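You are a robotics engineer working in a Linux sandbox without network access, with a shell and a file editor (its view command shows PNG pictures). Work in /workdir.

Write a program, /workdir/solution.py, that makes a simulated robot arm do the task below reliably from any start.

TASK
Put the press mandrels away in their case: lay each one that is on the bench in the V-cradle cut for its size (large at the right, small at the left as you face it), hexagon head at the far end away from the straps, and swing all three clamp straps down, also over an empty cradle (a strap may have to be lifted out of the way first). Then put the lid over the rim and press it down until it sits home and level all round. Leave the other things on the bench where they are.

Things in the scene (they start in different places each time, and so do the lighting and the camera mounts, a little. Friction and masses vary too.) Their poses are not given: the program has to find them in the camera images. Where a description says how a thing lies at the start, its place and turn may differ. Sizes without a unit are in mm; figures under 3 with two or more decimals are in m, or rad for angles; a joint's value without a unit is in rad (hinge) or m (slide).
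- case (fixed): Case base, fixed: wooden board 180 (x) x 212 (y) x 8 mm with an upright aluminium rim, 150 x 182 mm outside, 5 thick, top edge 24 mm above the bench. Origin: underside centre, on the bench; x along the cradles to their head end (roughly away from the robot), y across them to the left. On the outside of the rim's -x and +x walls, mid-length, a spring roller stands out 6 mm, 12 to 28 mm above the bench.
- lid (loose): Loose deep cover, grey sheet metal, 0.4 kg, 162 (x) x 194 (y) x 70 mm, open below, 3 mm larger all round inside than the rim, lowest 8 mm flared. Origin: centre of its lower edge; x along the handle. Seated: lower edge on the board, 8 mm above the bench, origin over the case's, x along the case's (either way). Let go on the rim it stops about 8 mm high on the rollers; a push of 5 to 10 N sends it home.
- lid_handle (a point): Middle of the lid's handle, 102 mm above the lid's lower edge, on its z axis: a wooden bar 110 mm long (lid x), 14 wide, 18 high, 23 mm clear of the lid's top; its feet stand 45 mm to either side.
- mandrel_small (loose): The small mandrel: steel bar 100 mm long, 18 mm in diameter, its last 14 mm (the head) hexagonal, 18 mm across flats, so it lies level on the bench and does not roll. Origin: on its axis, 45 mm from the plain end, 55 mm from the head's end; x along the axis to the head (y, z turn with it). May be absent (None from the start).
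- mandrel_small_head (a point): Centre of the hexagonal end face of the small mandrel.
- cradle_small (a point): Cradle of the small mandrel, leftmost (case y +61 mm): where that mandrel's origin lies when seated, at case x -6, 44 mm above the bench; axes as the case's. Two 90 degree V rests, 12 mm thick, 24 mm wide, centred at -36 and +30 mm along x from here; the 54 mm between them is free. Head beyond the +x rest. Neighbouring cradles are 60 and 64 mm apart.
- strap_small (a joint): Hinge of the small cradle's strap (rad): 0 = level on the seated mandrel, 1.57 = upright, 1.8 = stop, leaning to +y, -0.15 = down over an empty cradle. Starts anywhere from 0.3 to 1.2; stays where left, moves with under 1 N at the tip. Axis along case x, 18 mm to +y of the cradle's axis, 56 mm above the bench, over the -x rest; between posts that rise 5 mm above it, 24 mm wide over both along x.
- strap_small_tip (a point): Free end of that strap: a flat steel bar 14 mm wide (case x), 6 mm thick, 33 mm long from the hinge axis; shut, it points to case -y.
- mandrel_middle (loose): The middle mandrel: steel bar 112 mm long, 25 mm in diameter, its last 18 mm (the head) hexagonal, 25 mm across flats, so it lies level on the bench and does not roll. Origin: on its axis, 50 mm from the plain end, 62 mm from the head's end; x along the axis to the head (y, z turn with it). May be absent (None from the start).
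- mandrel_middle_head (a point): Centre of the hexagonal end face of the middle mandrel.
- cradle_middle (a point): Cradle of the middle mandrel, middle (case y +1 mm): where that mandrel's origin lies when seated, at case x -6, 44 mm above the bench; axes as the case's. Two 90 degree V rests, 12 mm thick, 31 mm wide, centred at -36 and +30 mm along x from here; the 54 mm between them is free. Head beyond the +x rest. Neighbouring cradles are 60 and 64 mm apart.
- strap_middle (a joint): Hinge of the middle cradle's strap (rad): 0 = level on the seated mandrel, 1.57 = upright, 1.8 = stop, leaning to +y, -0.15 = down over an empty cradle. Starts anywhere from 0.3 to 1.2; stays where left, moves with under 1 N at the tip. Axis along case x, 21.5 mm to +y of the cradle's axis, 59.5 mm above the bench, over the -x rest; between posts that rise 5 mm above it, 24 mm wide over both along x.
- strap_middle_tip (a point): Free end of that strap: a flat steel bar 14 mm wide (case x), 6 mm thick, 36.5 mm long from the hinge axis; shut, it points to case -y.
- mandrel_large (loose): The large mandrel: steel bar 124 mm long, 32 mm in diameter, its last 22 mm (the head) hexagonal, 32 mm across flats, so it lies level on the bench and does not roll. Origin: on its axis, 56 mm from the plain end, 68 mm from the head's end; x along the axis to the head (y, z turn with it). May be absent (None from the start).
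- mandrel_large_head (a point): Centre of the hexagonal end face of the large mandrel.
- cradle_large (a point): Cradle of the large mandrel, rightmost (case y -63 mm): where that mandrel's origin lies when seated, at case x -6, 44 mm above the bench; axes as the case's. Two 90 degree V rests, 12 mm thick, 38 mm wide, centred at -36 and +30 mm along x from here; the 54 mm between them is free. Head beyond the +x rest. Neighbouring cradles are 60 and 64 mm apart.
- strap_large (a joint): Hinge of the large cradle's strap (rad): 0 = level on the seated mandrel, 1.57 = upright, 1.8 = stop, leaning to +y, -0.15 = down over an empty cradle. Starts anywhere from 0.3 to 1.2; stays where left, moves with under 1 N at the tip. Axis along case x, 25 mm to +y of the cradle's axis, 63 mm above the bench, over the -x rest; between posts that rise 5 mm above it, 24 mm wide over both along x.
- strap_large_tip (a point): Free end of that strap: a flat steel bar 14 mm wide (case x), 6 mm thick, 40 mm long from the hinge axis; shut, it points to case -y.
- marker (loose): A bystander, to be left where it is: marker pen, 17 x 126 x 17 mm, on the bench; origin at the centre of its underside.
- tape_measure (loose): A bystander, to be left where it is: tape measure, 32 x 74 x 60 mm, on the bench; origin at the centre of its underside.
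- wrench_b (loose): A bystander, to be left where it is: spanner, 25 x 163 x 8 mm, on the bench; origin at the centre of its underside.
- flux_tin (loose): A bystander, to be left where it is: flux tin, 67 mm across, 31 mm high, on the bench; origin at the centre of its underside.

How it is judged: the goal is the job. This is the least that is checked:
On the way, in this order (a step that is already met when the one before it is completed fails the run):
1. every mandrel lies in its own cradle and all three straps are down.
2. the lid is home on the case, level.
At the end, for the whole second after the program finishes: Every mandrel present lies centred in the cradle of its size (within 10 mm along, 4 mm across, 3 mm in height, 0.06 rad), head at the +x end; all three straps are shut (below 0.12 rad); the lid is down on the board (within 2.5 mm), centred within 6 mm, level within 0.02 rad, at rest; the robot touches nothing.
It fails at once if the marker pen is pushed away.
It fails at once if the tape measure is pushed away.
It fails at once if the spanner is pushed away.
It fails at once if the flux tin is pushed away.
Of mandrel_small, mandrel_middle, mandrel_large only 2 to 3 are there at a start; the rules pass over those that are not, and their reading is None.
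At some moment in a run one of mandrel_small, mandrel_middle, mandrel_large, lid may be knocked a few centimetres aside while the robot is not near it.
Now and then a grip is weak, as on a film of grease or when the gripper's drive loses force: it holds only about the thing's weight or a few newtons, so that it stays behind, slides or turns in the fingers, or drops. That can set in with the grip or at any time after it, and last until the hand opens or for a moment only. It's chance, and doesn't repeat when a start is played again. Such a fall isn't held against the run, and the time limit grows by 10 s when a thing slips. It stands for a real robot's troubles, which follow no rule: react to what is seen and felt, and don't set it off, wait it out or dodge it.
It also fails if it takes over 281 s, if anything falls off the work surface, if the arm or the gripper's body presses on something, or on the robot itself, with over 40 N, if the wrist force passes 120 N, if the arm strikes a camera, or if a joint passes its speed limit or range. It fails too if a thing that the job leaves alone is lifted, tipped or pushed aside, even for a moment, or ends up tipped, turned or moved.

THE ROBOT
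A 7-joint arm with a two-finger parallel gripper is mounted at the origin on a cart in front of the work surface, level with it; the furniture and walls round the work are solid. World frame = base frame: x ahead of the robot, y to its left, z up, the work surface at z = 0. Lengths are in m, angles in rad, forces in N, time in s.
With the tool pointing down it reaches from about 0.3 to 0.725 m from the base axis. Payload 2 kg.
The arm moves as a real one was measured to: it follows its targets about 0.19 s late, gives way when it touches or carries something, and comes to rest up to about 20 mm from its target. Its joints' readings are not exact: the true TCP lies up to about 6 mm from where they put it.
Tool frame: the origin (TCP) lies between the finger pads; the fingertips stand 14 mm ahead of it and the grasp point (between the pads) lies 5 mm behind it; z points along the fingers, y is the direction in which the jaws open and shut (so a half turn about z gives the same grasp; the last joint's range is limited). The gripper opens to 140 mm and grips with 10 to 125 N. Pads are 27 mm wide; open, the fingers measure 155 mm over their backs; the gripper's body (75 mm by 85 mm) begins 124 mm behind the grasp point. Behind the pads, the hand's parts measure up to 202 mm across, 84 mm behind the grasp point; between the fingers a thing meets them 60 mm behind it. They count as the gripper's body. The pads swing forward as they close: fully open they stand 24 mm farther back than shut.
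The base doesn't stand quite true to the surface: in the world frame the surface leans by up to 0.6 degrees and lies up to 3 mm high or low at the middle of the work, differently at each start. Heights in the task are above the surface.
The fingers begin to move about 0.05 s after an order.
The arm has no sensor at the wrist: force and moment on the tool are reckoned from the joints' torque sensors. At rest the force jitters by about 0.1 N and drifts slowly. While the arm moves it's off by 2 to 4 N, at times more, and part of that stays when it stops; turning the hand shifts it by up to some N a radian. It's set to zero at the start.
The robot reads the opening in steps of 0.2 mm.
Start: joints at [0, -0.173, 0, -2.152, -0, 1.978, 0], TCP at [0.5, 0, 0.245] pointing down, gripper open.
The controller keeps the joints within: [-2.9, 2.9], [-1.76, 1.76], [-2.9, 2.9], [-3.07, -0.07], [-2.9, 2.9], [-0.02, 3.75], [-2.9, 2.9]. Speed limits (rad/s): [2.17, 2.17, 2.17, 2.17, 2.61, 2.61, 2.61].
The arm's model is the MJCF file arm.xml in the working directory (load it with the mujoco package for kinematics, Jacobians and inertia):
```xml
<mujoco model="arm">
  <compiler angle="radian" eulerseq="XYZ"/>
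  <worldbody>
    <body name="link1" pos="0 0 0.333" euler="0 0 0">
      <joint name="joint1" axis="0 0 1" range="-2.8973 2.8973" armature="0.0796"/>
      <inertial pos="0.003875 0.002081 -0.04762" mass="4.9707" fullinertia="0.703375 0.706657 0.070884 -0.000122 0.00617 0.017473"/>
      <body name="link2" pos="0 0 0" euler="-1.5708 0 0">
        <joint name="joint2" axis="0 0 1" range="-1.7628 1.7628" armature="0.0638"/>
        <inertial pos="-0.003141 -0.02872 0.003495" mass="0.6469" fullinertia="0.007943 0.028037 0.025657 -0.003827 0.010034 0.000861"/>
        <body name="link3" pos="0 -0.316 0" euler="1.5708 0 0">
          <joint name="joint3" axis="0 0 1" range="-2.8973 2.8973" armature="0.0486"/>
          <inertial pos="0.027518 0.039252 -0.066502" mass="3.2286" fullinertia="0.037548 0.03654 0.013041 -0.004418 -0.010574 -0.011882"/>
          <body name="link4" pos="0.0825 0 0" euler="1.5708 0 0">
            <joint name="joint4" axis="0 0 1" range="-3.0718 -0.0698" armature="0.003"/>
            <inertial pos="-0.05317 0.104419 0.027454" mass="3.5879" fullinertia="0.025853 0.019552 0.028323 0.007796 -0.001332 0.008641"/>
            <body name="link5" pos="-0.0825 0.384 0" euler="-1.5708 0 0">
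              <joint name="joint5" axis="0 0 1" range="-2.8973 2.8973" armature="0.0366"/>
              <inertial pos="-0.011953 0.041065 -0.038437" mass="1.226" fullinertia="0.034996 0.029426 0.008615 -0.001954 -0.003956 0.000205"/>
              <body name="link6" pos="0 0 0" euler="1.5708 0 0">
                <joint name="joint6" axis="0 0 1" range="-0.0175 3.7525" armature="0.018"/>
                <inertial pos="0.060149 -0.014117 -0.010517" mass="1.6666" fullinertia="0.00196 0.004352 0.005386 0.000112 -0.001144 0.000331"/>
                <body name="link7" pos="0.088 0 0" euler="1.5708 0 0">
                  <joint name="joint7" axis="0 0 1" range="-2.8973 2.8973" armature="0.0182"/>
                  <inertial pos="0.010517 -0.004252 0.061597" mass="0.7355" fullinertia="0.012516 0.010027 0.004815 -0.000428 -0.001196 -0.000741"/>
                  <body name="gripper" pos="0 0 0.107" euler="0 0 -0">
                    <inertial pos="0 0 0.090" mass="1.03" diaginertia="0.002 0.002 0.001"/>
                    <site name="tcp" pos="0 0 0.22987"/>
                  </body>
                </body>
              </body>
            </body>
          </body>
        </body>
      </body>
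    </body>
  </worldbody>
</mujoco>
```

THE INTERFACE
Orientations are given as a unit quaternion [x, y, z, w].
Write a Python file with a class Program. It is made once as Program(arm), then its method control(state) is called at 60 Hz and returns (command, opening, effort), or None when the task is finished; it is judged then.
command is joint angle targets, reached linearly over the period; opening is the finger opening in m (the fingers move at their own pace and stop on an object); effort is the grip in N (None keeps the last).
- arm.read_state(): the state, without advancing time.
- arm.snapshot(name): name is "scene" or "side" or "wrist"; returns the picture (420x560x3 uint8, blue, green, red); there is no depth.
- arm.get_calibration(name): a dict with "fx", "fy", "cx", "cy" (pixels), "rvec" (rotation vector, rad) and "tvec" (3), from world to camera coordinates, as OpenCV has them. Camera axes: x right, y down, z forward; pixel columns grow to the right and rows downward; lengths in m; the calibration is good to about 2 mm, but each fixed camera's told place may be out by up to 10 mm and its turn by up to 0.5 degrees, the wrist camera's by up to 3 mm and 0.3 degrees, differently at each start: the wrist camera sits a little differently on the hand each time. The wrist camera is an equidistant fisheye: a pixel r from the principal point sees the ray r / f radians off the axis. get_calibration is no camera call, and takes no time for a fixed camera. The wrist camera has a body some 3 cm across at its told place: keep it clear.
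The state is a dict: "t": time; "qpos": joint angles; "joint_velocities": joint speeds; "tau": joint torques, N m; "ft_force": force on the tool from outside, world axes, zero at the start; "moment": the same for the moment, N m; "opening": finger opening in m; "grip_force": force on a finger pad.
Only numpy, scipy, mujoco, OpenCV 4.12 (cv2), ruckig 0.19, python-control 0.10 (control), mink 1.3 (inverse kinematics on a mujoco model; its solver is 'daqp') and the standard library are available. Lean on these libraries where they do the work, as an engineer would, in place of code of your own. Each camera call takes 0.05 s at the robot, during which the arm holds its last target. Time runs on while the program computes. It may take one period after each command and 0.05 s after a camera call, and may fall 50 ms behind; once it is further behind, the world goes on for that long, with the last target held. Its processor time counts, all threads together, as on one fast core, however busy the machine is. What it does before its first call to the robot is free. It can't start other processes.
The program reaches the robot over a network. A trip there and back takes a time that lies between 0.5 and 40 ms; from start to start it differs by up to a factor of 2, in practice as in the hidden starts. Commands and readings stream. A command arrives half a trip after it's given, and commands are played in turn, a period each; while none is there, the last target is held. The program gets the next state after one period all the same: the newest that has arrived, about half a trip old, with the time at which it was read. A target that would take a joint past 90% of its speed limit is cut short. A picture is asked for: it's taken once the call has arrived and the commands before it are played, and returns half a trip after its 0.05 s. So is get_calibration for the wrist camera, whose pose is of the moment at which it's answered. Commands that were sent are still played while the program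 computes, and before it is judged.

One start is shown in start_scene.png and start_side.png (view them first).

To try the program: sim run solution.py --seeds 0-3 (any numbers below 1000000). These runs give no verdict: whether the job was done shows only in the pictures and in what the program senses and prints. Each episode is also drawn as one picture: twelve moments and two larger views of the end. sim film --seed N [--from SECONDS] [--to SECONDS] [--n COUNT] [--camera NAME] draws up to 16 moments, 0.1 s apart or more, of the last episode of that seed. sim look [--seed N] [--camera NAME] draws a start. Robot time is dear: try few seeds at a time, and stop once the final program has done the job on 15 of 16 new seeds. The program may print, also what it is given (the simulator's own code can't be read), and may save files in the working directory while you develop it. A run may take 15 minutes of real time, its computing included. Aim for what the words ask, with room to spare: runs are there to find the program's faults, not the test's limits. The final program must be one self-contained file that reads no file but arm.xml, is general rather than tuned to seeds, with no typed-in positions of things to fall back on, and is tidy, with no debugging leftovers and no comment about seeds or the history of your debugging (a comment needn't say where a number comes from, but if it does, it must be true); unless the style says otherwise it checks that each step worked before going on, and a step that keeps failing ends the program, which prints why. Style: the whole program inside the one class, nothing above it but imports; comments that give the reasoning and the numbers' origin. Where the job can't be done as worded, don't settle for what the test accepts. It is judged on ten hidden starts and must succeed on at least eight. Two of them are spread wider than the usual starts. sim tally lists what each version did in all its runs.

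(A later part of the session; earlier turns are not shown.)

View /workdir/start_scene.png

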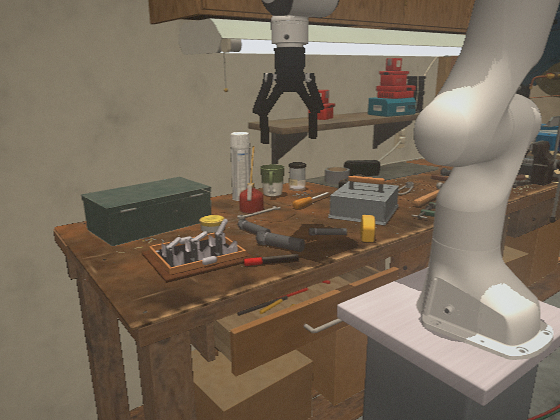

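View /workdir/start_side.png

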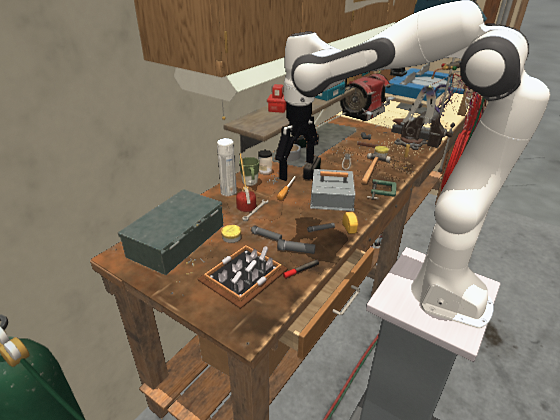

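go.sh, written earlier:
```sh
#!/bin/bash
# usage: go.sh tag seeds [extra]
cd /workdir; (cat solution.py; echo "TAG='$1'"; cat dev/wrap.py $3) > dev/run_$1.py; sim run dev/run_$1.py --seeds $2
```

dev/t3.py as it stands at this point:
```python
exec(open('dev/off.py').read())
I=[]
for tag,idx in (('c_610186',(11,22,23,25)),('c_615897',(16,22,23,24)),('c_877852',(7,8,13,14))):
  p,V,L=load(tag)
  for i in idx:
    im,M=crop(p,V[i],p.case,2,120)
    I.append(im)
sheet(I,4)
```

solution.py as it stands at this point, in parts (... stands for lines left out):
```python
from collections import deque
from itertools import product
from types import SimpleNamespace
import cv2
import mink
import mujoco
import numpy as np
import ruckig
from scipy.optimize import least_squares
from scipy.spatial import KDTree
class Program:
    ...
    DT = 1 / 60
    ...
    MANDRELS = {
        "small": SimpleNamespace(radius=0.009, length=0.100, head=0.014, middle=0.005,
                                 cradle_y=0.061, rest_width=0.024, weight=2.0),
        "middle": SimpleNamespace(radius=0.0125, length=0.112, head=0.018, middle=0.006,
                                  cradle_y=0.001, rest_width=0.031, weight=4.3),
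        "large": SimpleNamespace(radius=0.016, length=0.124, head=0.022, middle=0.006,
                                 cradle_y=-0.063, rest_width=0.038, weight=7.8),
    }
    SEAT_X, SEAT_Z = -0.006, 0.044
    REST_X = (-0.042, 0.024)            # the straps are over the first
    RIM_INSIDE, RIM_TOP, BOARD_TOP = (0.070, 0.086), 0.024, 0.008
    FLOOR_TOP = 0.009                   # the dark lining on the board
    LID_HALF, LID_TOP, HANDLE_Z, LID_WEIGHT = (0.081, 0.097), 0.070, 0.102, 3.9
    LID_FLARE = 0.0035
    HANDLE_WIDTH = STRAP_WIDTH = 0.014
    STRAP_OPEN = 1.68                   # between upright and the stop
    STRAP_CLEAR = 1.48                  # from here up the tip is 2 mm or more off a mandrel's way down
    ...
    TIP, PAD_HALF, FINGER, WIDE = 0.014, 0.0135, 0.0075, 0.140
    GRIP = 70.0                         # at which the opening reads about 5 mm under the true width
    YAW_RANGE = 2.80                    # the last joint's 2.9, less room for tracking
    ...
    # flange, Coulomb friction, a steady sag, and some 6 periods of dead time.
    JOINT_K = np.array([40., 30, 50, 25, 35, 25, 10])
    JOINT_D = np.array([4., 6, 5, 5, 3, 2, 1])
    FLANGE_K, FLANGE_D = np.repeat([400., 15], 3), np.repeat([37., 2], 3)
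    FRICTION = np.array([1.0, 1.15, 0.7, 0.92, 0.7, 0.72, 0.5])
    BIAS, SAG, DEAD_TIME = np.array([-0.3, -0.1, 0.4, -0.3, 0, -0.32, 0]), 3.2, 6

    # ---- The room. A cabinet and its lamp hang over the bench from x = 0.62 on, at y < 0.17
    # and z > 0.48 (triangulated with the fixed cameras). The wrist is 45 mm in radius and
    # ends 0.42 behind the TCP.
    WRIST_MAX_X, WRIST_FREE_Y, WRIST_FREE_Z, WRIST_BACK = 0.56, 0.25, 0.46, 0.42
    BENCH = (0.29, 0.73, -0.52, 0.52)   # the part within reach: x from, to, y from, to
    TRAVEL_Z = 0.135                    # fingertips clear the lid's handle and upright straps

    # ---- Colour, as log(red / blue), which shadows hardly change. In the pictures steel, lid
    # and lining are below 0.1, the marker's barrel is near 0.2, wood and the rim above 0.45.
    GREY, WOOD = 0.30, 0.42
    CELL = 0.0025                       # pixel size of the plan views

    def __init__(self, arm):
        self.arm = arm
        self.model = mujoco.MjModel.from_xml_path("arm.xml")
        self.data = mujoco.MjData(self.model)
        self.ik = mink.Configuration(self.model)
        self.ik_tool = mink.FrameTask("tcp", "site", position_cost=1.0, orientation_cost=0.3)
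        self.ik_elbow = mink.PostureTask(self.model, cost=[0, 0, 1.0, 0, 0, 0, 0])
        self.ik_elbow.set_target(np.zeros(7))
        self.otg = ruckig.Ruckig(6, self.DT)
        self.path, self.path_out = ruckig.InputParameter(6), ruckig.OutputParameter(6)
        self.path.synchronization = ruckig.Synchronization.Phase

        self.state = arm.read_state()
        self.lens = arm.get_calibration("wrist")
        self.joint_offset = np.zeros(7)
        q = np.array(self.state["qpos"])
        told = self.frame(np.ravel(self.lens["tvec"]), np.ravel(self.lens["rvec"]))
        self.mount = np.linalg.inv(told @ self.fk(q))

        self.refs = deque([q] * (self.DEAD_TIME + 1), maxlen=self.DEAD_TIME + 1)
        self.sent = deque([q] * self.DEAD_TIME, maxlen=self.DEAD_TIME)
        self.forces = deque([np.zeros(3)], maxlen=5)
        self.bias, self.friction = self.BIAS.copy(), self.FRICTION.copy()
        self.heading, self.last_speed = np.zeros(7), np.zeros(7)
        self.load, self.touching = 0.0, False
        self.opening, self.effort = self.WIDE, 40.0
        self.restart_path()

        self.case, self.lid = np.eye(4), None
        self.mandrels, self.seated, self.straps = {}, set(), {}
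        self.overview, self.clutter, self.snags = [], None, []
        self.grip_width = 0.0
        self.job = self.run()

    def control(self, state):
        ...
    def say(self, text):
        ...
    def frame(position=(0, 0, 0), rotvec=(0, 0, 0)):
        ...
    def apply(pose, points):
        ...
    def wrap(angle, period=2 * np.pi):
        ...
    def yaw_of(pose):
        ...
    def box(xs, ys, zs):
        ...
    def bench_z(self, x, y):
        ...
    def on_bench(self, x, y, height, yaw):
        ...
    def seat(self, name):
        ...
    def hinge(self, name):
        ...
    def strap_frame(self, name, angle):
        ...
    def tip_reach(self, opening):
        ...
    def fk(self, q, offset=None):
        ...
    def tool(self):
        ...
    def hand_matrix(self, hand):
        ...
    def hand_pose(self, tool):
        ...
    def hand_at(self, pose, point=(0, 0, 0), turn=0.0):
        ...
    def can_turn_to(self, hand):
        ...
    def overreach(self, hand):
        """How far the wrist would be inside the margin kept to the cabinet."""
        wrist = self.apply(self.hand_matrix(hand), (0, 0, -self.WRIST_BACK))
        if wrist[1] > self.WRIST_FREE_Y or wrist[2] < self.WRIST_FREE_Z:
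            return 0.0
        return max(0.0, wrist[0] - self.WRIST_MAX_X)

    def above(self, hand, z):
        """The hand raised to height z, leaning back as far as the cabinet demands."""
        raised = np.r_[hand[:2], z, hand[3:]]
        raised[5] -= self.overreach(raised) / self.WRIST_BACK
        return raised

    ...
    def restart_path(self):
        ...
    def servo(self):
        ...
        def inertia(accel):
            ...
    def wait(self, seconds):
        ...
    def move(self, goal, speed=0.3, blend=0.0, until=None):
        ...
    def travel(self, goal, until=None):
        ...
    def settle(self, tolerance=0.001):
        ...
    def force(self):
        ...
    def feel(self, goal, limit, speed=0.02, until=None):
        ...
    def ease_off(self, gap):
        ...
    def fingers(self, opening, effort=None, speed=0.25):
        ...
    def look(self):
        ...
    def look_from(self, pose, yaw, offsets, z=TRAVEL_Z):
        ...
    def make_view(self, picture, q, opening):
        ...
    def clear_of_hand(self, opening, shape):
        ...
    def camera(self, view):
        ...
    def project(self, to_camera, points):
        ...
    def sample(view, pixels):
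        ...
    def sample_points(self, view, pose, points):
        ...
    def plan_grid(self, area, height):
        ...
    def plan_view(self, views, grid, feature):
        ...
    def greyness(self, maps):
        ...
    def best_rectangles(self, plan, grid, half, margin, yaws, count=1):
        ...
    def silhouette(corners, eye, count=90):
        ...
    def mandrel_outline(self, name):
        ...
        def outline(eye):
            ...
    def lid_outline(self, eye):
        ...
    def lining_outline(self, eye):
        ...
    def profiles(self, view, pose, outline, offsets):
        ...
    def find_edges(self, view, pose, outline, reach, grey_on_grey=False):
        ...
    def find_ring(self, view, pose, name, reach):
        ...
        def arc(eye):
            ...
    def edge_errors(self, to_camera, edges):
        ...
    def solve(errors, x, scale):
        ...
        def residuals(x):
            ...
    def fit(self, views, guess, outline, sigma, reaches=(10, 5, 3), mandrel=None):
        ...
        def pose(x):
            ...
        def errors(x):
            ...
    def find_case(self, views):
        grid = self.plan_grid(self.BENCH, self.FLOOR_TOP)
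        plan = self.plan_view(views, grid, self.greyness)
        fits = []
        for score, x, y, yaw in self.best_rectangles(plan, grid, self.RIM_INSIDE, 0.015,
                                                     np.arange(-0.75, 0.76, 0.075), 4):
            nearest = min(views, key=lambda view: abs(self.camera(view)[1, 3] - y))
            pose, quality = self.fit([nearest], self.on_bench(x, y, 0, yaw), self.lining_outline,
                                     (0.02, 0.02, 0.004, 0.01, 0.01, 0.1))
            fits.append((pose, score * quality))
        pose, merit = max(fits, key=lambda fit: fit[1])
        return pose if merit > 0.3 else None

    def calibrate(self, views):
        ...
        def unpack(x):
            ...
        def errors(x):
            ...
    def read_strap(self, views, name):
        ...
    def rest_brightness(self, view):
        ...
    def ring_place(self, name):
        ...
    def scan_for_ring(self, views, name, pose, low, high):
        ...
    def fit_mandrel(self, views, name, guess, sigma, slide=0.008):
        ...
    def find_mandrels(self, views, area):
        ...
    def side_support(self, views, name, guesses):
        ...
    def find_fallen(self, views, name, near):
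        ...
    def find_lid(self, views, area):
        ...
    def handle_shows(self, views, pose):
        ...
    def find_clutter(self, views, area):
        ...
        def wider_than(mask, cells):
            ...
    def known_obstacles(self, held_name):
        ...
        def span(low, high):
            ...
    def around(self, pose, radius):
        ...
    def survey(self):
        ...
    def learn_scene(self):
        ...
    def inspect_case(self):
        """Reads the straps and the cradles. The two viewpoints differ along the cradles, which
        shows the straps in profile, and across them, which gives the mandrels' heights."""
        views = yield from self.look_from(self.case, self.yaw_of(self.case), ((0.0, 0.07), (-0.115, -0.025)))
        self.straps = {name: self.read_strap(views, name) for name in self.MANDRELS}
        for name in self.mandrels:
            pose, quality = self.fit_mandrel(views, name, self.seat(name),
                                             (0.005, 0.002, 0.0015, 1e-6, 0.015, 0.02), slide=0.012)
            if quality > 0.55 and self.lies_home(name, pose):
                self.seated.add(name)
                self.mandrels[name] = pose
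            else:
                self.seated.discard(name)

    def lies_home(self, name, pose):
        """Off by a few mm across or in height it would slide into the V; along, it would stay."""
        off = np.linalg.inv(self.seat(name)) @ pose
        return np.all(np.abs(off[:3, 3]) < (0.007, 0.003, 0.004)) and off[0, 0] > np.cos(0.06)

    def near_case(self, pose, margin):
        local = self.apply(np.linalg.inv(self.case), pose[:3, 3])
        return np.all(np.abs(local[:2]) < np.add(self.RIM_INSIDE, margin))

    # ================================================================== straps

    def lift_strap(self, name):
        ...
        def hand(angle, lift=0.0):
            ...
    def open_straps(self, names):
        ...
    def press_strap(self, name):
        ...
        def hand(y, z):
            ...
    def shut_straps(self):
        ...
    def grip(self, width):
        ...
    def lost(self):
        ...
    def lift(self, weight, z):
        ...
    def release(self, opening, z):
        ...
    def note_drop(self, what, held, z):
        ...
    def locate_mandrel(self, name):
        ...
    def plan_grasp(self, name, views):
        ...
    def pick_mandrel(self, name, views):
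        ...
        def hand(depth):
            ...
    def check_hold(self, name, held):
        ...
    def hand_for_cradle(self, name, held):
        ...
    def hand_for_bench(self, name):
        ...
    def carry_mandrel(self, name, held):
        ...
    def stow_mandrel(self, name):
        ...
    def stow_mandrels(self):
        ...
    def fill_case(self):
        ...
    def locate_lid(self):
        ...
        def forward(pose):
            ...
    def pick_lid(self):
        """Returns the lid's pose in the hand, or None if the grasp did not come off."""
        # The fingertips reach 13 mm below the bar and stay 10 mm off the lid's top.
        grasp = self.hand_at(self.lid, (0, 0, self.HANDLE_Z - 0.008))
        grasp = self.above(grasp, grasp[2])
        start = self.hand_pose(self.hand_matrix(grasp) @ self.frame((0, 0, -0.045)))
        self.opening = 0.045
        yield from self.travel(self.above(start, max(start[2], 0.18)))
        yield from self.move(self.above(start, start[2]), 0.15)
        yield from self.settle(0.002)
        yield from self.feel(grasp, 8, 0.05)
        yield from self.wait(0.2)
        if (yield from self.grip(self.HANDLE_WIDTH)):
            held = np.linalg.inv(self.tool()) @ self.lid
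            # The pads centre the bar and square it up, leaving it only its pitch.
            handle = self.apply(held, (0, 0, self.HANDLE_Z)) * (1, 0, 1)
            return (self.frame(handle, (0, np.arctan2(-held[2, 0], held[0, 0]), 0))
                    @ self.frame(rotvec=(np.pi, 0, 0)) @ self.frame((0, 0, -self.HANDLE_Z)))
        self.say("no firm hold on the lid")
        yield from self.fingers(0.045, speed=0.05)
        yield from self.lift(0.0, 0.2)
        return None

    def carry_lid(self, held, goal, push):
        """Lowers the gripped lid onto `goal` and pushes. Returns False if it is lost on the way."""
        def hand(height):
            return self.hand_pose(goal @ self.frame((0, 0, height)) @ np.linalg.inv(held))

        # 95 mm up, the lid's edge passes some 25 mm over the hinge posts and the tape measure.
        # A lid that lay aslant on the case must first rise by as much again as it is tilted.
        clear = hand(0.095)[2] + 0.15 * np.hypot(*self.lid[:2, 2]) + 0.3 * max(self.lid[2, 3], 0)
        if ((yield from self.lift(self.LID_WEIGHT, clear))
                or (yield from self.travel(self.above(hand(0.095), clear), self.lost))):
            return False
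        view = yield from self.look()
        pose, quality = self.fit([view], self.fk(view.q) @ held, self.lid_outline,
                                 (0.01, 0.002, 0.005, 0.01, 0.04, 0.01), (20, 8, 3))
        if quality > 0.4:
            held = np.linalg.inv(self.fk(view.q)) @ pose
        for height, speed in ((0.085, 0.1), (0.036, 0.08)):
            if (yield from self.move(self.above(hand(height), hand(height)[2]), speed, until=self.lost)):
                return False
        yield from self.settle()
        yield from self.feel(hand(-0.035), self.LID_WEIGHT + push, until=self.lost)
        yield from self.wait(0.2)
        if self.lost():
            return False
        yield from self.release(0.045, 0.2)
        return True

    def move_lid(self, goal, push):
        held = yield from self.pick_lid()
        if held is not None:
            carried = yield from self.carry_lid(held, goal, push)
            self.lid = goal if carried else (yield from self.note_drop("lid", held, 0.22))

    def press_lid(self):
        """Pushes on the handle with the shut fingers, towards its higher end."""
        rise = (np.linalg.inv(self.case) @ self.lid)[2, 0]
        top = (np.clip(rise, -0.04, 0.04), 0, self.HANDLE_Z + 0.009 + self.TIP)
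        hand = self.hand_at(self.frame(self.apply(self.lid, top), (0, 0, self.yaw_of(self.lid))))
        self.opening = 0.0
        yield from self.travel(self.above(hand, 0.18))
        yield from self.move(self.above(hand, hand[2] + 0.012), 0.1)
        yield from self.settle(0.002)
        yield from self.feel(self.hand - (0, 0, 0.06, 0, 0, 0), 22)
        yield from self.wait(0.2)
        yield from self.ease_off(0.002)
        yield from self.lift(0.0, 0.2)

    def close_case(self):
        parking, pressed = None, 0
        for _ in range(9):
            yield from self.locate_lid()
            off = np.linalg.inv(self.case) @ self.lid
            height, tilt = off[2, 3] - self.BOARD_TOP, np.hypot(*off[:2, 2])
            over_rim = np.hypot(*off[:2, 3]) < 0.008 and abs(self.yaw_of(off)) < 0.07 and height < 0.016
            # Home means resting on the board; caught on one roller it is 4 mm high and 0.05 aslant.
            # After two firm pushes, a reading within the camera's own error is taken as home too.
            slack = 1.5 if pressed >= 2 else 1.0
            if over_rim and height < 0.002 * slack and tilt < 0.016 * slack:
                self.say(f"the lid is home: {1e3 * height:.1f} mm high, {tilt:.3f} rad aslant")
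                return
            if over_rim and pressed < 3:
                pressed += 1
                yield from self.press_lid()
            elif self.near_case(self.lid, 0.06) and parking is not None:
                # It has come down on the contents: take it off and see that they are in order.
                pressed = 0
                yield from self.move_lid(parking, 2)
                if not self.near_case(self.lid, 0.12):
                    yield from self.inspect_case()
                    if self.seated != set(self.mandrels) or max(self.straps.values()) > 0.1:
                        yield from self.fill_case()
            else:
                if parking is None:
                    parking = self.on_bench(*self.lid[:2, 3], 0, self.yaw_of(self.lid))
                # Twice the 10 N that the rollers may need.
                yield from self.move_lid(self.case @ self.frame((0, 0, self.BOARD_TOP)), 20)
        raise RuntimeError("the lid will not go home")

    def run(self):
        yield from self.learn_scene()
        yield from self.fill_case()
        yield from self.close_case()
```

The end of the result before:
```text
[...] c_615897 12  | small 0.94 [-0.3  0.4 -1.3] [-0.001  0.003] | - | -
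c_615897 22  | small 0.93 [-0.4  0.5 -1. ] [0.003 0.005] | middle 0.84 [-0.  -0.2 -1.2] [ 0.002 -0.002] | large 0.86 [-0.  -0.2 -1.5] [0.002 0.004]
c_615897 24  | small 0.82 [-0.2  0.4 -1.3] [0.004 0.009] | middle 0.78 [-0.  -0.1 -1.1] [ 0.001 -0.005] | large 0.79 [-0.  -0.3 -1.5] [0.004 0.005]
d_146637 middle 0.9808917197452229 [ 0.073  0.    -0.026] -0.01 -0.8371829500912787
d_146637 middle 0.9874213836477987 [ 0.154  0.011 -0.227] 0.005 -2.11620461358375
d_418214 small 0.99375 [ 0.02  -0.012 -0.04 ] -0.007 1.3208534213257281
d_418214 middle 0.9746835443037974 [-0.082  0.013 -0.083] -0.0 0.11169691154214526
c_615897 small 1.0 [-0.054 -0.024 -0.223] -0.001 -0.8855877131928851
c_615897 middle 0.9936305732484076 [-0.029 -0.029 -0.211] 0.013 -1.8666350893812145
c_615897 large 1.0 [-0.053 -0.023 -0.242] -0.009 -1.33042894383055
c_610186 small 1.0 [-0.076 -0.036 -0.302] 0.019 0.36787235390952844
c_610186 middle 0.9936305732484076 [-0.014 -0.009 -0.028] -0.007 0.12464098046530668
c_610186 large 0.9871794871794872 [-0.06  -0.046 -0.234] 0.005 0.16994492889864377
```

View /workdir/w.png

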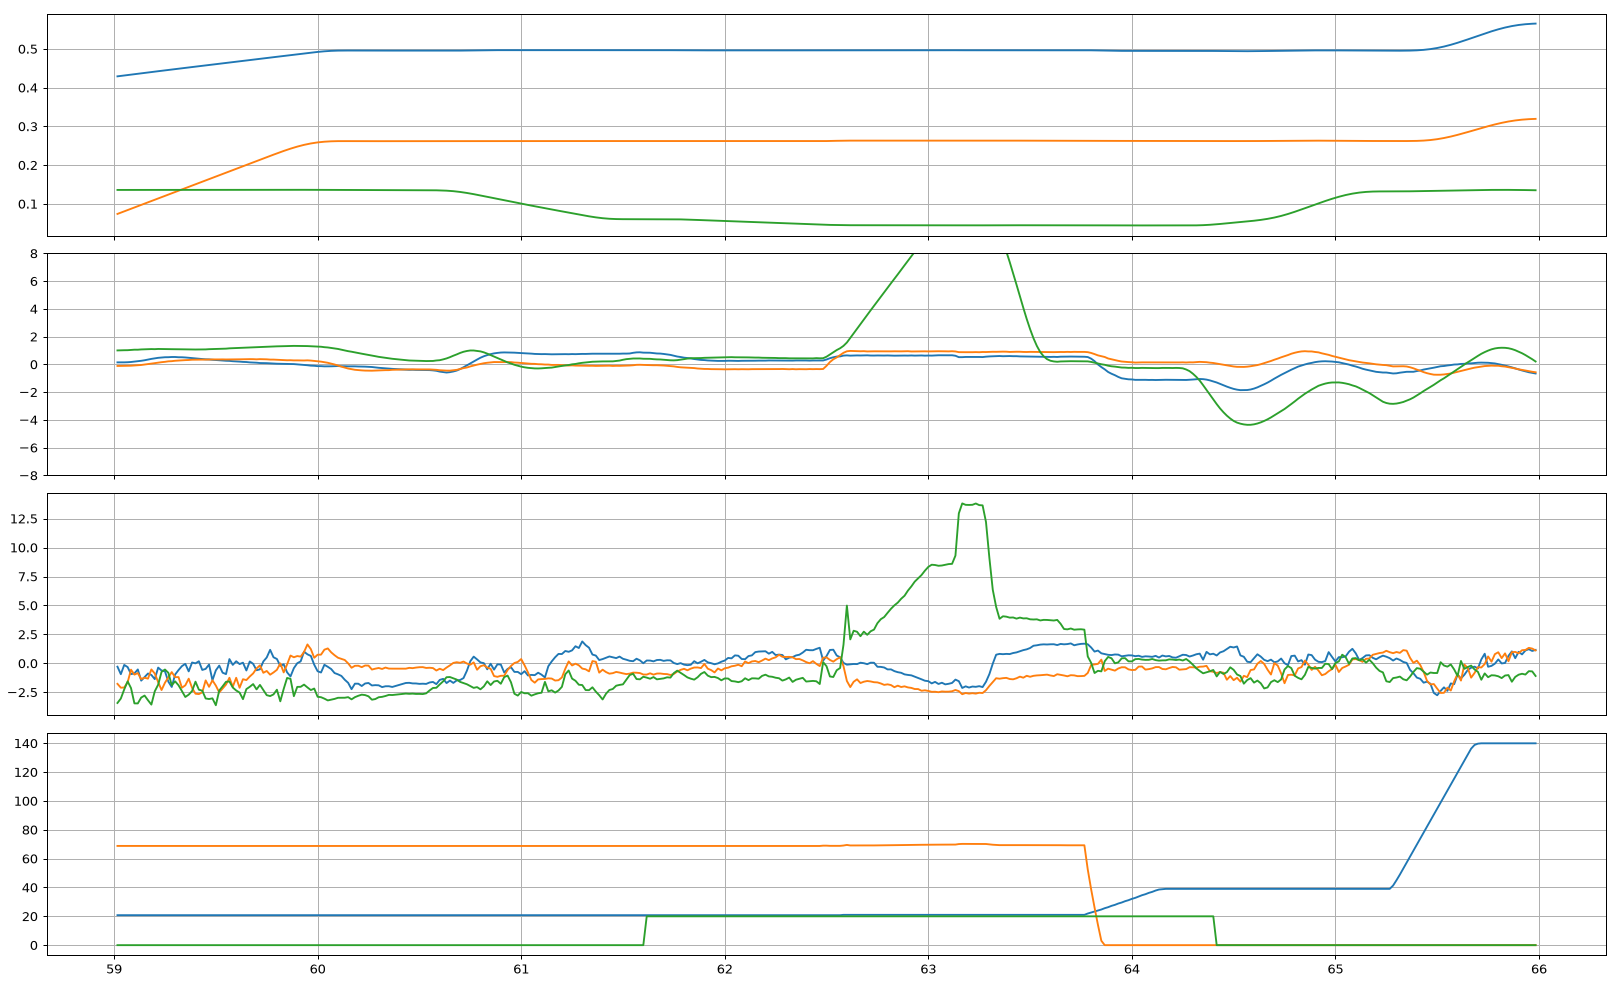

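```bash
cd /workdir; cat > dev/t9.py <<'EOF'
exec(open('dev/off.py').read())
p,V,L=load('d_418214'); print(V[8].d['lid'][:3,3]); sheet([crop(p,V[i],p.case,3,110)[0] for i in (13,14,18,19,20,24)],3); plot(L,38,66)
for i in range(13,21):
    pose,q=p.fit_mandrel(V[i:i+1],'small',p.seat('small'),(0.005, 0.0005, 0.0005, 1e-6, 0.005, 0.005),.012); print(i,V[i].d['t'],q,(np.linalg.inv(p.seat('small'))@pose)[:3,3]*1e3)
EOF
python dev/t9.py
```

View /workdir/s.png

```text
[ 0.513 -0.356 -0.002]
13 42.8 0.9787234042553191 [-1.808 -0.039 -0.287]
14 44.2167 0.0 [-0.  0.  0.]
15 46.4 0.0 [-0.  0.  0.]
16 47.4583 0.0 [-0.  0.  0.]
17 54.025 0.0 [-0.  0.  0.]
18 56.1417 0.9310344827586207 [-4.777  0.218 -0.195]
19 61.925 0.9361702127659575 [-5.199  0.04  -0.225]
20 63.3083 0.0 [-0.  0.  0.]
```

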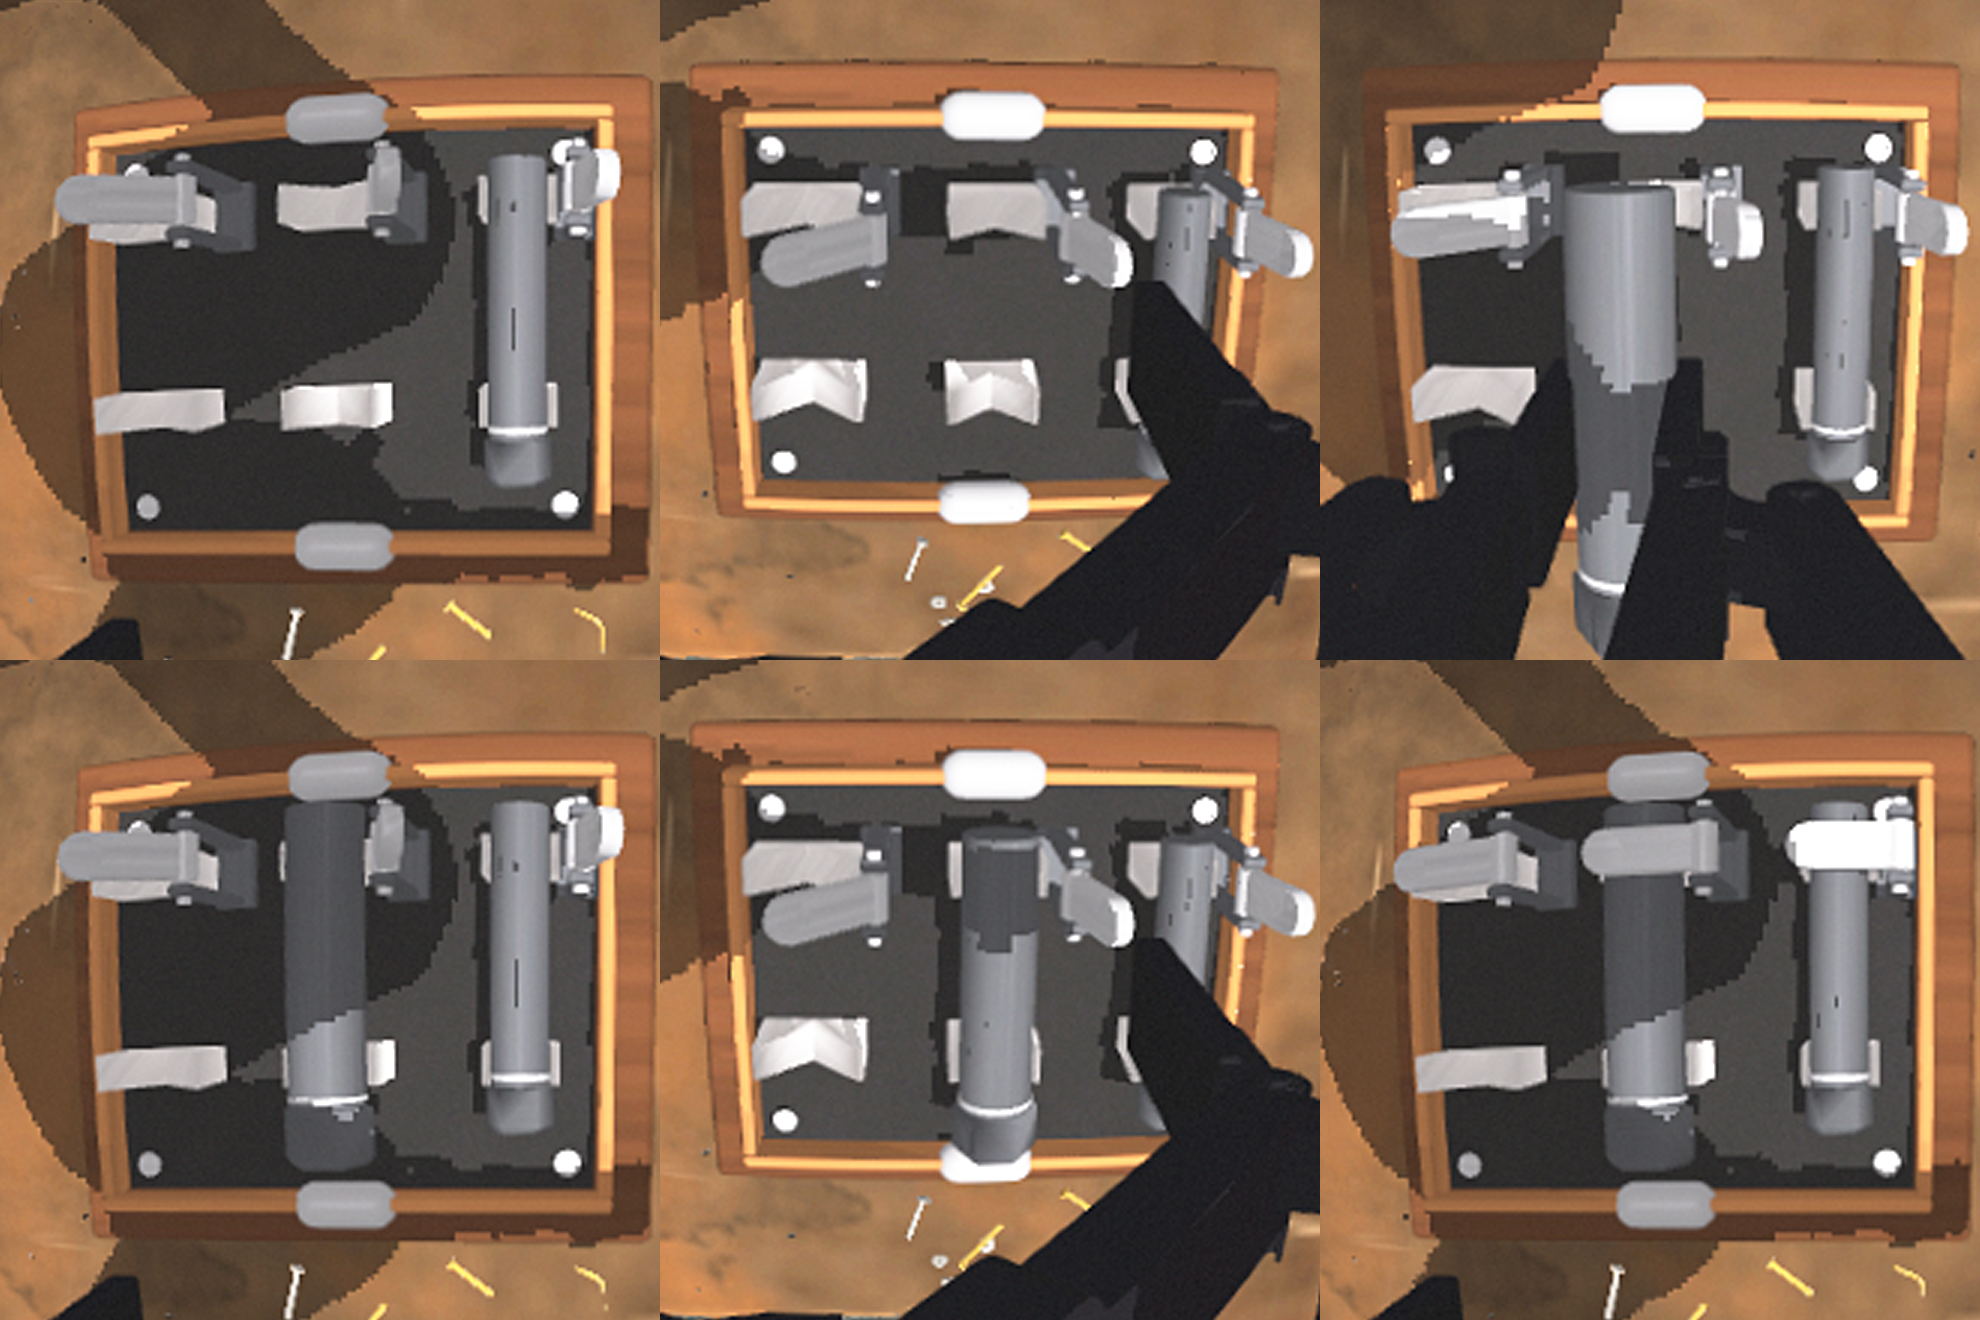

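```bash
cd /workdir; python - <<'EOF'
s=open('solution.py').read()
def between(a,b,new):
    global s
    i=s.index(a); j=s.index(b,i) if b else len(s); s=s[:i]+new+s[j:]
def rep(a,b):
    global s
    assert a in s,a
    s=s.replace(a,b)
between("    # ---- The room.","    BENCH =",'''    # ---- The room. A cabinet and its lamp hang over the bench beyond x = 0.62, at y < 0.17 and
    # z > 0.48 (triangulated with the fixed cameras, rounded to the safe side). The wrist ends
    # 0.42 behind the TCP and is about 45 mm in radius, to which 15 mm are added.
    CABINET, WRIST_BACK, WRIST_RADIUS = (0.62, 0.17, 0.465), 0.42, 0.06
''')
between("        if wrist[1] > self.WRIST_FREE_Y","    def above(",'''        beside = max(0.0, wrist[1] - self.CABINET[1])
        if beside > self.WRIST_RADIUS or wrist[2] < self.CABINET[2]:
            return 0.0
        return max(0.0, wrist[0] + np.sqrt(self.WRIST_RADIUS ** 2 - beside ** 2) - self.CABINET[0])

''')
between("    # ---- Colour,","    GREY, WOOD",'''    # ---- Colour, as log(red / blue), which shadows hardly change. Over some forty lightings
    # steel, lid and lining stayed below 0.22, and nearly all of the wood above 0.42.
''')
rep("""            fits.append((pose, score * quality))
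""","""            # Bright rests on a dark lining tell the case from the evenly grey lid.
            rests, gaps = (self.sample_points(nearest, pose, self.box([x], (0.061, 0.001, -0.063), [z])[None])[0]
                           for x, z in ((self.REST_X[1], 0.034), (-0.009, self.FLOOR_TOP)))
            fits.append((pose, score * quality * (np.median(rests[..., 1] - gaps[..., 1]) > 0.3)))
""")
between("        views = yield from self.look_from(self.case, self.yaw_of(self.case), ((0.0, 0.07)","    def near_case(",'''        views = yield from self.look_from(self.case, self.yaw_of(self.case), ((0.0, -0.035), (-0.11, 0.045)))
        self.straps = {name: self.read_strap(views, name) for name in self.MANDRELS}
        self.seated = {name for name in self.mandrels if self.lies_home(views, name)}
        self.mandrels.update({name: self.seat(name) for name in self.seated})

    def lies_home(self, views, name):
        """Along its cradle a mandrel stays wherever it is put, so that is held to 7 of the 10 mm
        allowed. Across and in height the V takes it in: it is either home or far off."""
        seat = self.seat(name)
        pose, quality = self.fit_mandrel(views, name, seat, (0.005, 0.002, 0.0015, 1e-6, 0.015, 0.02), 0.012)
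        off = np.linalg.inv(seat) @ pose
        return quality > 0.55 and np.all(np.abs(off[:3, 3]) < (0.007, 0.003, 0.004)) and off[0, 0] > np.cos(0.05)

''')
rep("""        grasp = self.hand_at(self.lid, (0, 0, self.HANDLE_Z - 0.008))
""","""        # If the hand will have to lean away from the cabinet over the case, it takes hold leaning.
        lean = self.overreach(self.hand_at(self.case, (0, 0, self.HANDLE_Z))) / self.WRIST_BACK
        grasp = self.hand_at(self.lid @ self.frame((0, 0, self.HANDLE_Z - 0.008), (0, -lean, 0)))
""")
between("    def carry_lid(","    def press_lid(",'''    def hand_for_lid(self, held, goal, height):
        hand = self.hand_pose(goal @ self.frame((0, 0, height)) @ np.linalg.inv(held))
        return self.above(hand, hand[2])

    def carry_lid(self, held, goal):
        """Takes the gripped lid to 95 mm above `goal`, where its edge passes well over the hinge
        posts and the tape measure. Returns a picture from there, or None if the lid is lost."""
        hand = self.hand_for_lid(held, goal, 0.095)
        if (yield from self.travel(hand, self.lost)):
            return None
        view = yield from self.look()
        return None if self.lost() else view

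    def lower_lid(self, held, goal, push):
        """Lowers the lid onto `goal` and pushes. Returns False if it is lost on the way."""
        view = yield from self.carry_lid(held, goal)
        if view is None:
            return False
        # Only 3 mm are to spare round the rim, so go by how the lid now hangs in the fingers.
        pose, quality = self.fit([view], self.fk(view.q) @ held, self.lid_outline,
                                 (0.01, 0.002, 0.005, 0.01, 0.04, 0.01), (20, 8, 3))
        if quality > 0.4:
            held = np.linalg.inv(self.fk(view.q)) @ pose
        for height in (0.085, 0.03):
            if (yield from self.move(self.hand_for_lid(held, goal, height), 0.08, until=self.lost)):
                return False
        yield from self.settle()
        yield from self.feel(self.hand - (0, 0, 0.065, 0, 0, 0), self.LID_WEIGHT + push, until=self.lost)
        yield from self.wait(0.2)
        if self.lost():
            return False
        yield from self.release(0.045, 0.2)
        self.lid = goal
        return True

    def move_lid(self, onto_case):
        """Puts the lid on the case, or back at its place on the bench."""
        held = yield from self.pick_lid()
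        if held is None:
            return
        # A lid that lay aslant on the case must rise further before its low edge is clear.
        clear = self.hand[2] + 0.1 + 0.08 * np.hypot(*self.lid[:2, 2]) - max(self.lid[2, 3], 0) / 2
        holding = not (yield from self.lift(self.LID_WEIGHT, clear))
        if holding and onto_case and self.glances < 2:
            # A mandrel may have been knocked while the hand was away. From beside the case
            # the camera sees past the lid's edge. Two alarms are enough: each is followed up.
            beside = self.case @ self.frame((-0.03, -0.235, 0.01))
            beside[0, 3] = min(beside[0, 3], self.CABINET[0] - self.WRIST_RADIUS)
            view = yield from self.carry_lid(held, beside)
            holding = view is not None
            if holding and not all(self.lies_home([view], name) for name in self.mandrels):
                self.say("a mandrel seems to have moved: putting the lid back")
                self.glances, self.contents_checked, onto_case = self.glances + 1, False, False
        # The push is twice the 10 N that the rollers may need.
        goal, push = (self.case @ self.frame((0, 0, self.BOARD_TOP)), 20) if onto_case else (self.parking, 2)
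        if not (holding and (yield from self.lower_lid(held, goal, push))):
            self.lid = yield from self.note_drop("lid", held, 0.22)
            self.contents_checked &= not self.near_case(self.lid, 0.1)

''')
between("    def close_case(",None,'''    def close_case(self):
        pressed = 0
        for _ in range(10):
            yield from self.locate_lid()
            if self.parking is None:
                self.parking = self.on_bench(*self.lid[:2, 3], 0, self.yaw_of(self.lid))
            off = np.linalg.inv(self.case) @ self.lid
            height, tilt = off[2, 3] - self.BOARD_TOP, np.hypot(*off[:2, 2])
            over_rim = np.hypot(*off[:2, 3]) < 0.008 and abs(self.yaw_of(off)) < 0.07 and height < 0.016
            # Caught on one roller the lid is 4 mm high and 0.05 rad aslant. After two firm
            # pushes, a reading that is out by no more than the camera's own error will do.
            slack = 1.5 if pressed >= 2 else 1.0
            if over_rim and height < 0.002 * slack and tilt < 0.016 * slack:
                self.say(f"the lid is home: {1e3 * height:.1f} mm high, {tilt:.3f} rad aslant")
                return
            if over_rim and pressed < 3:
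                pressed += 1
                yield from self.press_lid()
            elif self.near_case(self.lid, 0.11):
                # It has come down on the contents, or will not seat: take it off and look.
                pressed, self.contents_checked = 0, False
                yield from self.move_lid(onto_case=False)
            elif self.contents_checked:
                yield from self.move_lid(onto_case=True)
            if not self.contents_checked and not self.near_case(self.lid, 0.11):
                yield from self.inspect_case()
                if self.seated != set(self.mandrels) or max(self.straps.values()) > 0.1:
                    yield from self.fill_case()
                self.contents_checked = True
        raise RuntimeError("the lid will not go home")

    def run(self):
        yield from self.learn_scene()
        yield from self.fill_case()
        yield from self.close_case()
''')
rep("""        self.grip_width = 0.0
""","""        self.grip_width, self.parking = 0.0, None
        self.contents_checked, self.glances = True, 0
""")
open('solution.py','w').write(s)
EOF
cat >> dev/wrap.py <<'EOF'
    def lies_home(s, v, n):
        s.lastfit = (np.eye(4), 0); r = super().lies_home(v, n)
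        if s.lastfit[1] and (len(v) == 1 or not r or n not in s.seated): d = np.linalg.inv(s.seat(n)) @ s.lastfit[0]; s.say(f'   home? {n} {r} q {s.lastfit[1]:.2f} {d[:3,3]*1e3} {d[1:3,0]}')
        return r
EOF
cat > dev/inject.py <<'EOF'

Wrapped = Program
class Program(Wrapped):
    """Test only: opens the fingers for a moment during the first carry of a thing."""
    def __init__(s, arm):
        super().__init__(arm); s.rng = np.random.default_rng(int(s.tag[-6:]) + SALT); s.done = set(); s.left = 0; s.trig = None
    def control(s, st):
        r = super().control(st)
        if r is None: return r
        key = s.load
        if key and key not in s.done and (key == s.LID_WEIGHT) == LID and len(s.done) < NMAX:
            p = s.apply(np.linalg.inv(s.case), s.tool()[:3, 3])
            if s.trig is None:
                cy = 0 if LID else [m.cradle_y for m in s.MANDRELS.values() if m.weight == key][0]
                s.trig = (s.rng.uniform(-0.15, cy), 1) if s.rng.random() < 0.75 else (cy - 0.01, s.rng.uniform(0.15, 0.2) if LID else s.rng.uniform(0.07, 0.13))
            if p[1] > s.trig[0] and p[2] < s.trig[1]:
                s.done.add(key); s.left = 18; s.trig = None; s.say(f'INJECT drop at {p}')
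        if s.left: s.left -= 1; return r[0], s.grip_width + 0.012, r[2]
        return r
EOF
echo "SALT,LID,NMAX=0,False,3" | cat - dev/inject.py > dev/inj_m.py;  echo "SALT,LID,NMAX=0,True,1" | cat - dev/inject.py > dev/inj_l.py
time dev/go.sh e 1-2
```

```bash
cd /workdir; time dev/go.sh f 4 dev/inj_m.py
```

```text
seed 1: ran (108.19 s, 2.77 s of it while the program computed)
  peaks (forces smoothed over 0.04 s; joint_speed as a share of its limit): {'wrist_N': 28.42, 'joint_speed': 0.72}
  printed:
    tag e_723706
      11.9 s  cal 0.76 case [0.46  0.263 0.001] yaw 0.22 n [ 0.006 -0.005] dq [-0.    -0.079  2.721 -0.386 12.024 -5.962 29.256]
      11.9 s  mandrels on the bench: small, large
      24.8 s  [v8] straps [1.8 1.2 1.8] seated set()
      27.2 s  [v10] grasp small at [0.49  0.008 0.01 ] yaw 1.08 pitch -0.02 shift 0 roll -0.01 flip False slack 18
      33.7 s  [v11] hold small q 1.00 [0.567 0.159 0.06 ] pitch 0.00 grip 69
      35.5 s  [v12] hold small q 0.87 [0.876 0.124 0.112] pitch -0.00 grip 69
      42.5 s     home? small True q 0.88 [-2.398  0.588 -0.529] [ 0.003 -0.003]
      42.5 s  [v14] straps [1.8 1.2 1.8] seated {'small'}
      42.5 s  the small mandrel is in its cradle
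      45.8 s  [v16] grasp large at [ 0.528 -0.009  0.015] yaw 2.09 pitch -0.02 shift 0 roll -0.00 flip False slack 18
      53.0 s  [v17] hold large q 1.00 [-0.289  0.413 -0.361] pitch -0.00 grip 69
      55.2 s  [v18] hold large q 0.93 [-0.114  0.583 -0.08 ] pitch -0.00 grip 69
      62.8 s     home? large True q 0.88 [-3.646 -0.386 -1.363] [0.002 0.004]
      62.8 s  [v20] straps [1.8 1.2 1.8] seated {'large', 'small'}
      62.8 s  the large mandrel is in its cradle
      73.1 s  press large 0.009
      77.8 s  press middle -0.121
      82.3 s  press small -0.014
      85.2 s  [v25] straps [ 0.15  -0.075  0.   ] seated {'large', 'small'}
      88.7 s  [v27] lid [ 0.461 -0.246  0.001] rel [-112.157 -496.22     2.998] yaw -0.20 n [ 0.001 -0.024]
      95.3 s     home? small True q 0.86 [-2.181  0.885 -0.263] [-0.004 -0.002]
      95.3 s     home? large True q 0.89 [-2.875  1.269 -2.243] [-0.002 -0.002]
     106.8 s  [v31] lid [0.46  0.263 0.008] rel [-0.039  0.16   7.737] yaw 0.22 n [0.006 0.   ]
     106.8 s  the lid is home: -0.3 mm high, 0.005 rad aslant
seed 2: ran (134.18 s, 3.08 s of it while the program computed)
  peaks (forces smoothed over 0.04 s; joint_speed as a share of its limit): {'wrist_N': 28.74, 'joint_speed': 0.72}
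  printed:
    tag e_146637
      11.8 s  cal 0.77 case [ 0.499  0.262 -0.001] yaw 0.16 n [ 0.001 -0.005] dq [ 0.     3.396  3.155 -1.853  9.86  -5.021 27.267]
      11.8 s  mandrels on the bench: large, middle
      25.8 s  [v8] straps [0.9 1.8 1.8] seated set()
      29.7 s  [v10] grasp middle at [0.544 0.103 0.011] yaw -3.07 pitch -0.01 shift 0 roll -0.00 flip True slack 18
      38.6 s  [v11] hold middle q 1.00 [0.172 0.233 0.102] pitch 0.01 grip 69
      49.5 s  [v13] grasp middle at [ 0.39  -0.032  0.01 ] yaw -1.57 pitch 0.02 shift 0 roll 0.00 flip False slack 18
      58.6 s  [v14] hold middle q 1.00 [-0.731  0.457  0.131] pitch 0.00 grip 69
      60.8 s  [v15] hold middle q 0.66 [1.799 0.532 0.315] pitch -0.01 grip 69
      68.0 s     home? middle True q 0.90 [-2.927  0.04  -0.166] [ 0.003 -0.008]
      68.0 s  [v17] straps [0.9 1.8 1.8] seated {'middle'}
      68.0 s  the middle mandrel is in its cradle
      71.3 s  [v19] grasp large at [ 0.513 -0.145  0.012] yaw 1.73 pitch -0.00 shift -0 roll -0.00 flip False slack 18
      78.3 s  [v20] hold large q 1.00 [1.012 0.347 0.164] pitch -0.00 grip 69
      80.3 s  [v21] hold large q 0.93 [1.019 0.501 0.164] pitch 0.01 grip 69
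      87.9 s     home? large True q 0.89 [-1.969 -0.797 -0.701] [0.003 0.002]
      87.9 s  [v23] straps [0.9 1.8 1.8] seated {'middle', 'large'}
      87.9 s  the large mandrel is in its cradle
      98.3 s  press large -0.023
     102.9 s  press middle -0.026
     107.6 s  press small -0.137
     110.6 s  [v28] straps [-0.075  0.15   0.   ] seated {'middle', 'large'}
     114.4 s  [v30] lid [ 0.497 -0.307 -0.004] rel [ -94.317 -561.276   -0.745] yaw 0.01 n [ 0.004 -0.011]
     121.2 s     home? large True q 0.88 [-1.721  0.581 -1.242] [ 0.003 -0.002]
     121.2 s     home? middle True q 0.83 [-2.389  0.307 -0.678] [-0.001  0.003]
     132.8 s  [v34] lid [0.499 0.262 0.008] rel [-0.019 -0.03   8.727] yaw 0.16 n [-0.003 -0.007]
     132.8 s  the lid is home: 0.7 mm high, 0.005 rad aslant
seed 1 drawn, picture: /workdir/pics/film_12_1.png
seed 2 drawn, picture: /workdir/pics/film_12_2.png
2 run

real	2m10.866s
user	0m0.023s
sys	0m0.004s
```

```text
seed 4: ran (156.89 s, 4.72 s of it while the program computed)
  peaks (forces smoothed over 0.04 s; joint_speed as a share of its limit): {'wrist_N': 27.71, 'joint_speed': 0.73}
  printed:
    tag f_877852
      12.1 s  cal 0.77 case [0.505 0.298 0.   ] yaw -0.21 n [ 0.004 -0.001] dq [ 0.     0.026  2.342 -5.249 11.544 -2.049 31.028]
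      12.1 s  mandrels on the bench: small, middle, large
      30.1 s  [v8] straps [1.8 1.8 1.8] seated set()
      33.7 s  [v10] grasp small at [ 0.465 -0.092  0.009] yaw -1.21 pitch -0.00 shift 0 roll 0.00 flip False slack 18
      40.0 s  [v11] hold small q 0.97 [ 1.376  0.105 -0.135] pitch 0.00 grip 69
      41.9 s  INJECT drop at [-0.003  0.056  0.136]
      42.3 s  the small mandrel has turned in the fingers
      42.3 s  [v12] hold small q 0.40 [-4.499 -4.86   0.404] pitch -0.00 grip 0
      42.5 s  the small mandrel slipped out of the fingers
      45.9 s  [v14] straps [1.8 1.8 1.8] seated set()
      51.3 s  [v18] grasp small at [0.542 0.459 0.009] yaw 1.30 pitch 0.01 shift 0 roll -0.00 flip False slack 18
      58.0 s  [v19] hold small q 1.00 [ 0.24  -0.068 -0.069] pitch 0.00 grip 69
      59.9 s  [v20] hold small q 1.00 [0.414 0.103 0.351] pitch -0.00 grip 69
      67.1 s     home? small True q 0.85 [-1.891  0.516 -0.   ] [0.003 0.001]
      67.1 s  [v22] straps [1.8 1.8 1.8] seated {'small'}
      67.1 s  the small mandrel is in its cradle
      70.7 s  [v24] grasp middle at [0.535 0.077 0.012] yaw 2.04 pitch -0.00 shift -0 roll -0.00 flip False slack 18
      77.3 s  [v25] hold middle q 0.91 [ 1.576 -0.484  0.561] pitch -0.01 grip 76
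      79.5 s  INJECT drop at [ 0.002 -0.008  0.135]
      80.0 s  [v26] hold middle q 0.42 [-2.169 -2.702  0.028] pitch 0.00 grip 0
      80.0 s  the middle mandrel slipped out of the fingers
      83.2 s     home? middle False q 0.86 [-7.896  0.147 -0.348] [0.    0.007]
      83.2 s  [v28] straps [1.8 1.8 1.8] seated {'small'}
      86.6 s  [v31] fallen middle [-0.008  0.001  0.044  1.    -0.001  0.001]
      86.6 s  [v31] grasp middle at [0.497 0.301 0.044] yaw -0.21 pitch -0.00 shift 0 roll 0.00 flip False slack 18
      93.2 s  [v32] hold middle q 0.94 [2.281 0.073 0.266] pitch -0.00 grip 68
      94.0 s  [v33] hold middle q 0.94 [2.233 0.121 0.205] pitch -0.00 grip 68
     101.1 s     home? middle True q 0.91 [-2.56   0.291  0.606] [ 0.001 -0.005]
     101.1 s  [v35] straps [1.8 1.8 1.8] seated {'small', 'middle'}
     101.1 s  the middle mandrel is in its cradle
     104.7 s  [v37] grasp large at [ 0.562 -0.152  0.015] yaw 1.69 pitch -0.00 shift 0 roll -0.00 flip False slack 18
     111.7 s  [v38] hold large q 0.98 [1.77 0.08 0.43] pitch 0.00 grip 69
     113.5 s  INJECT drop at [ 0.01  -0.083  0.137]
     114.0 s  [v39] hold large q 0.57 [-2.134 -2.226  0.056] pitch -0.00 grip 0
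     114.0 s  the large mandrel slipped out of the fingers
     116.9 s     home? large True q 0.93 [-0.302 -0.398 -0.343] [0.003 0.005]
     116.9 s  [v41] straps [1.8 1.8 1.8] seated {'small', 'middle', 'large'}
     116.9 s  the large mandrel is in its cradle
     120.9 s  press large 0.054
     125.3 s  press middle 0.055
     129.8 s  press small 0.061
     132.9 s  [v43] straps [0.15  0.075 0.   ] seated {'small', 'middle', 'large'}
     137.1 s  [v45] lid [ 0.532 -0.357  0.001] rel [ 163.622 -635.572    2.35 ] yaw -0.26 n [0.005 0.001]
     144.1 s     home? small True q 0.73 [-1.689  0.6   -0.596] [-0.    -0.001]
     144.1 s     home? middle True q 0.73 [-1.438  1.071 -1.515] [-0.004  0.002]
     144.1 s     home? large True q 0.73 [ 0.165  0.927 -1.686] [-0.003 -0.004]
     155.4 s  [v49] lid [0.505 0.299 0.008] rel [0.242 0.703 8.455] yaw -0.21 n [0.002 0.007]
     155.4 s  the lid is home: 0.5 mm high, 0.009 rad aslant
seed 4 drawn, picture: /workdir/pics/film_13_4.png
1 run

real	2m41.642s
user	0m0.024s
sys	0m0.009s
```

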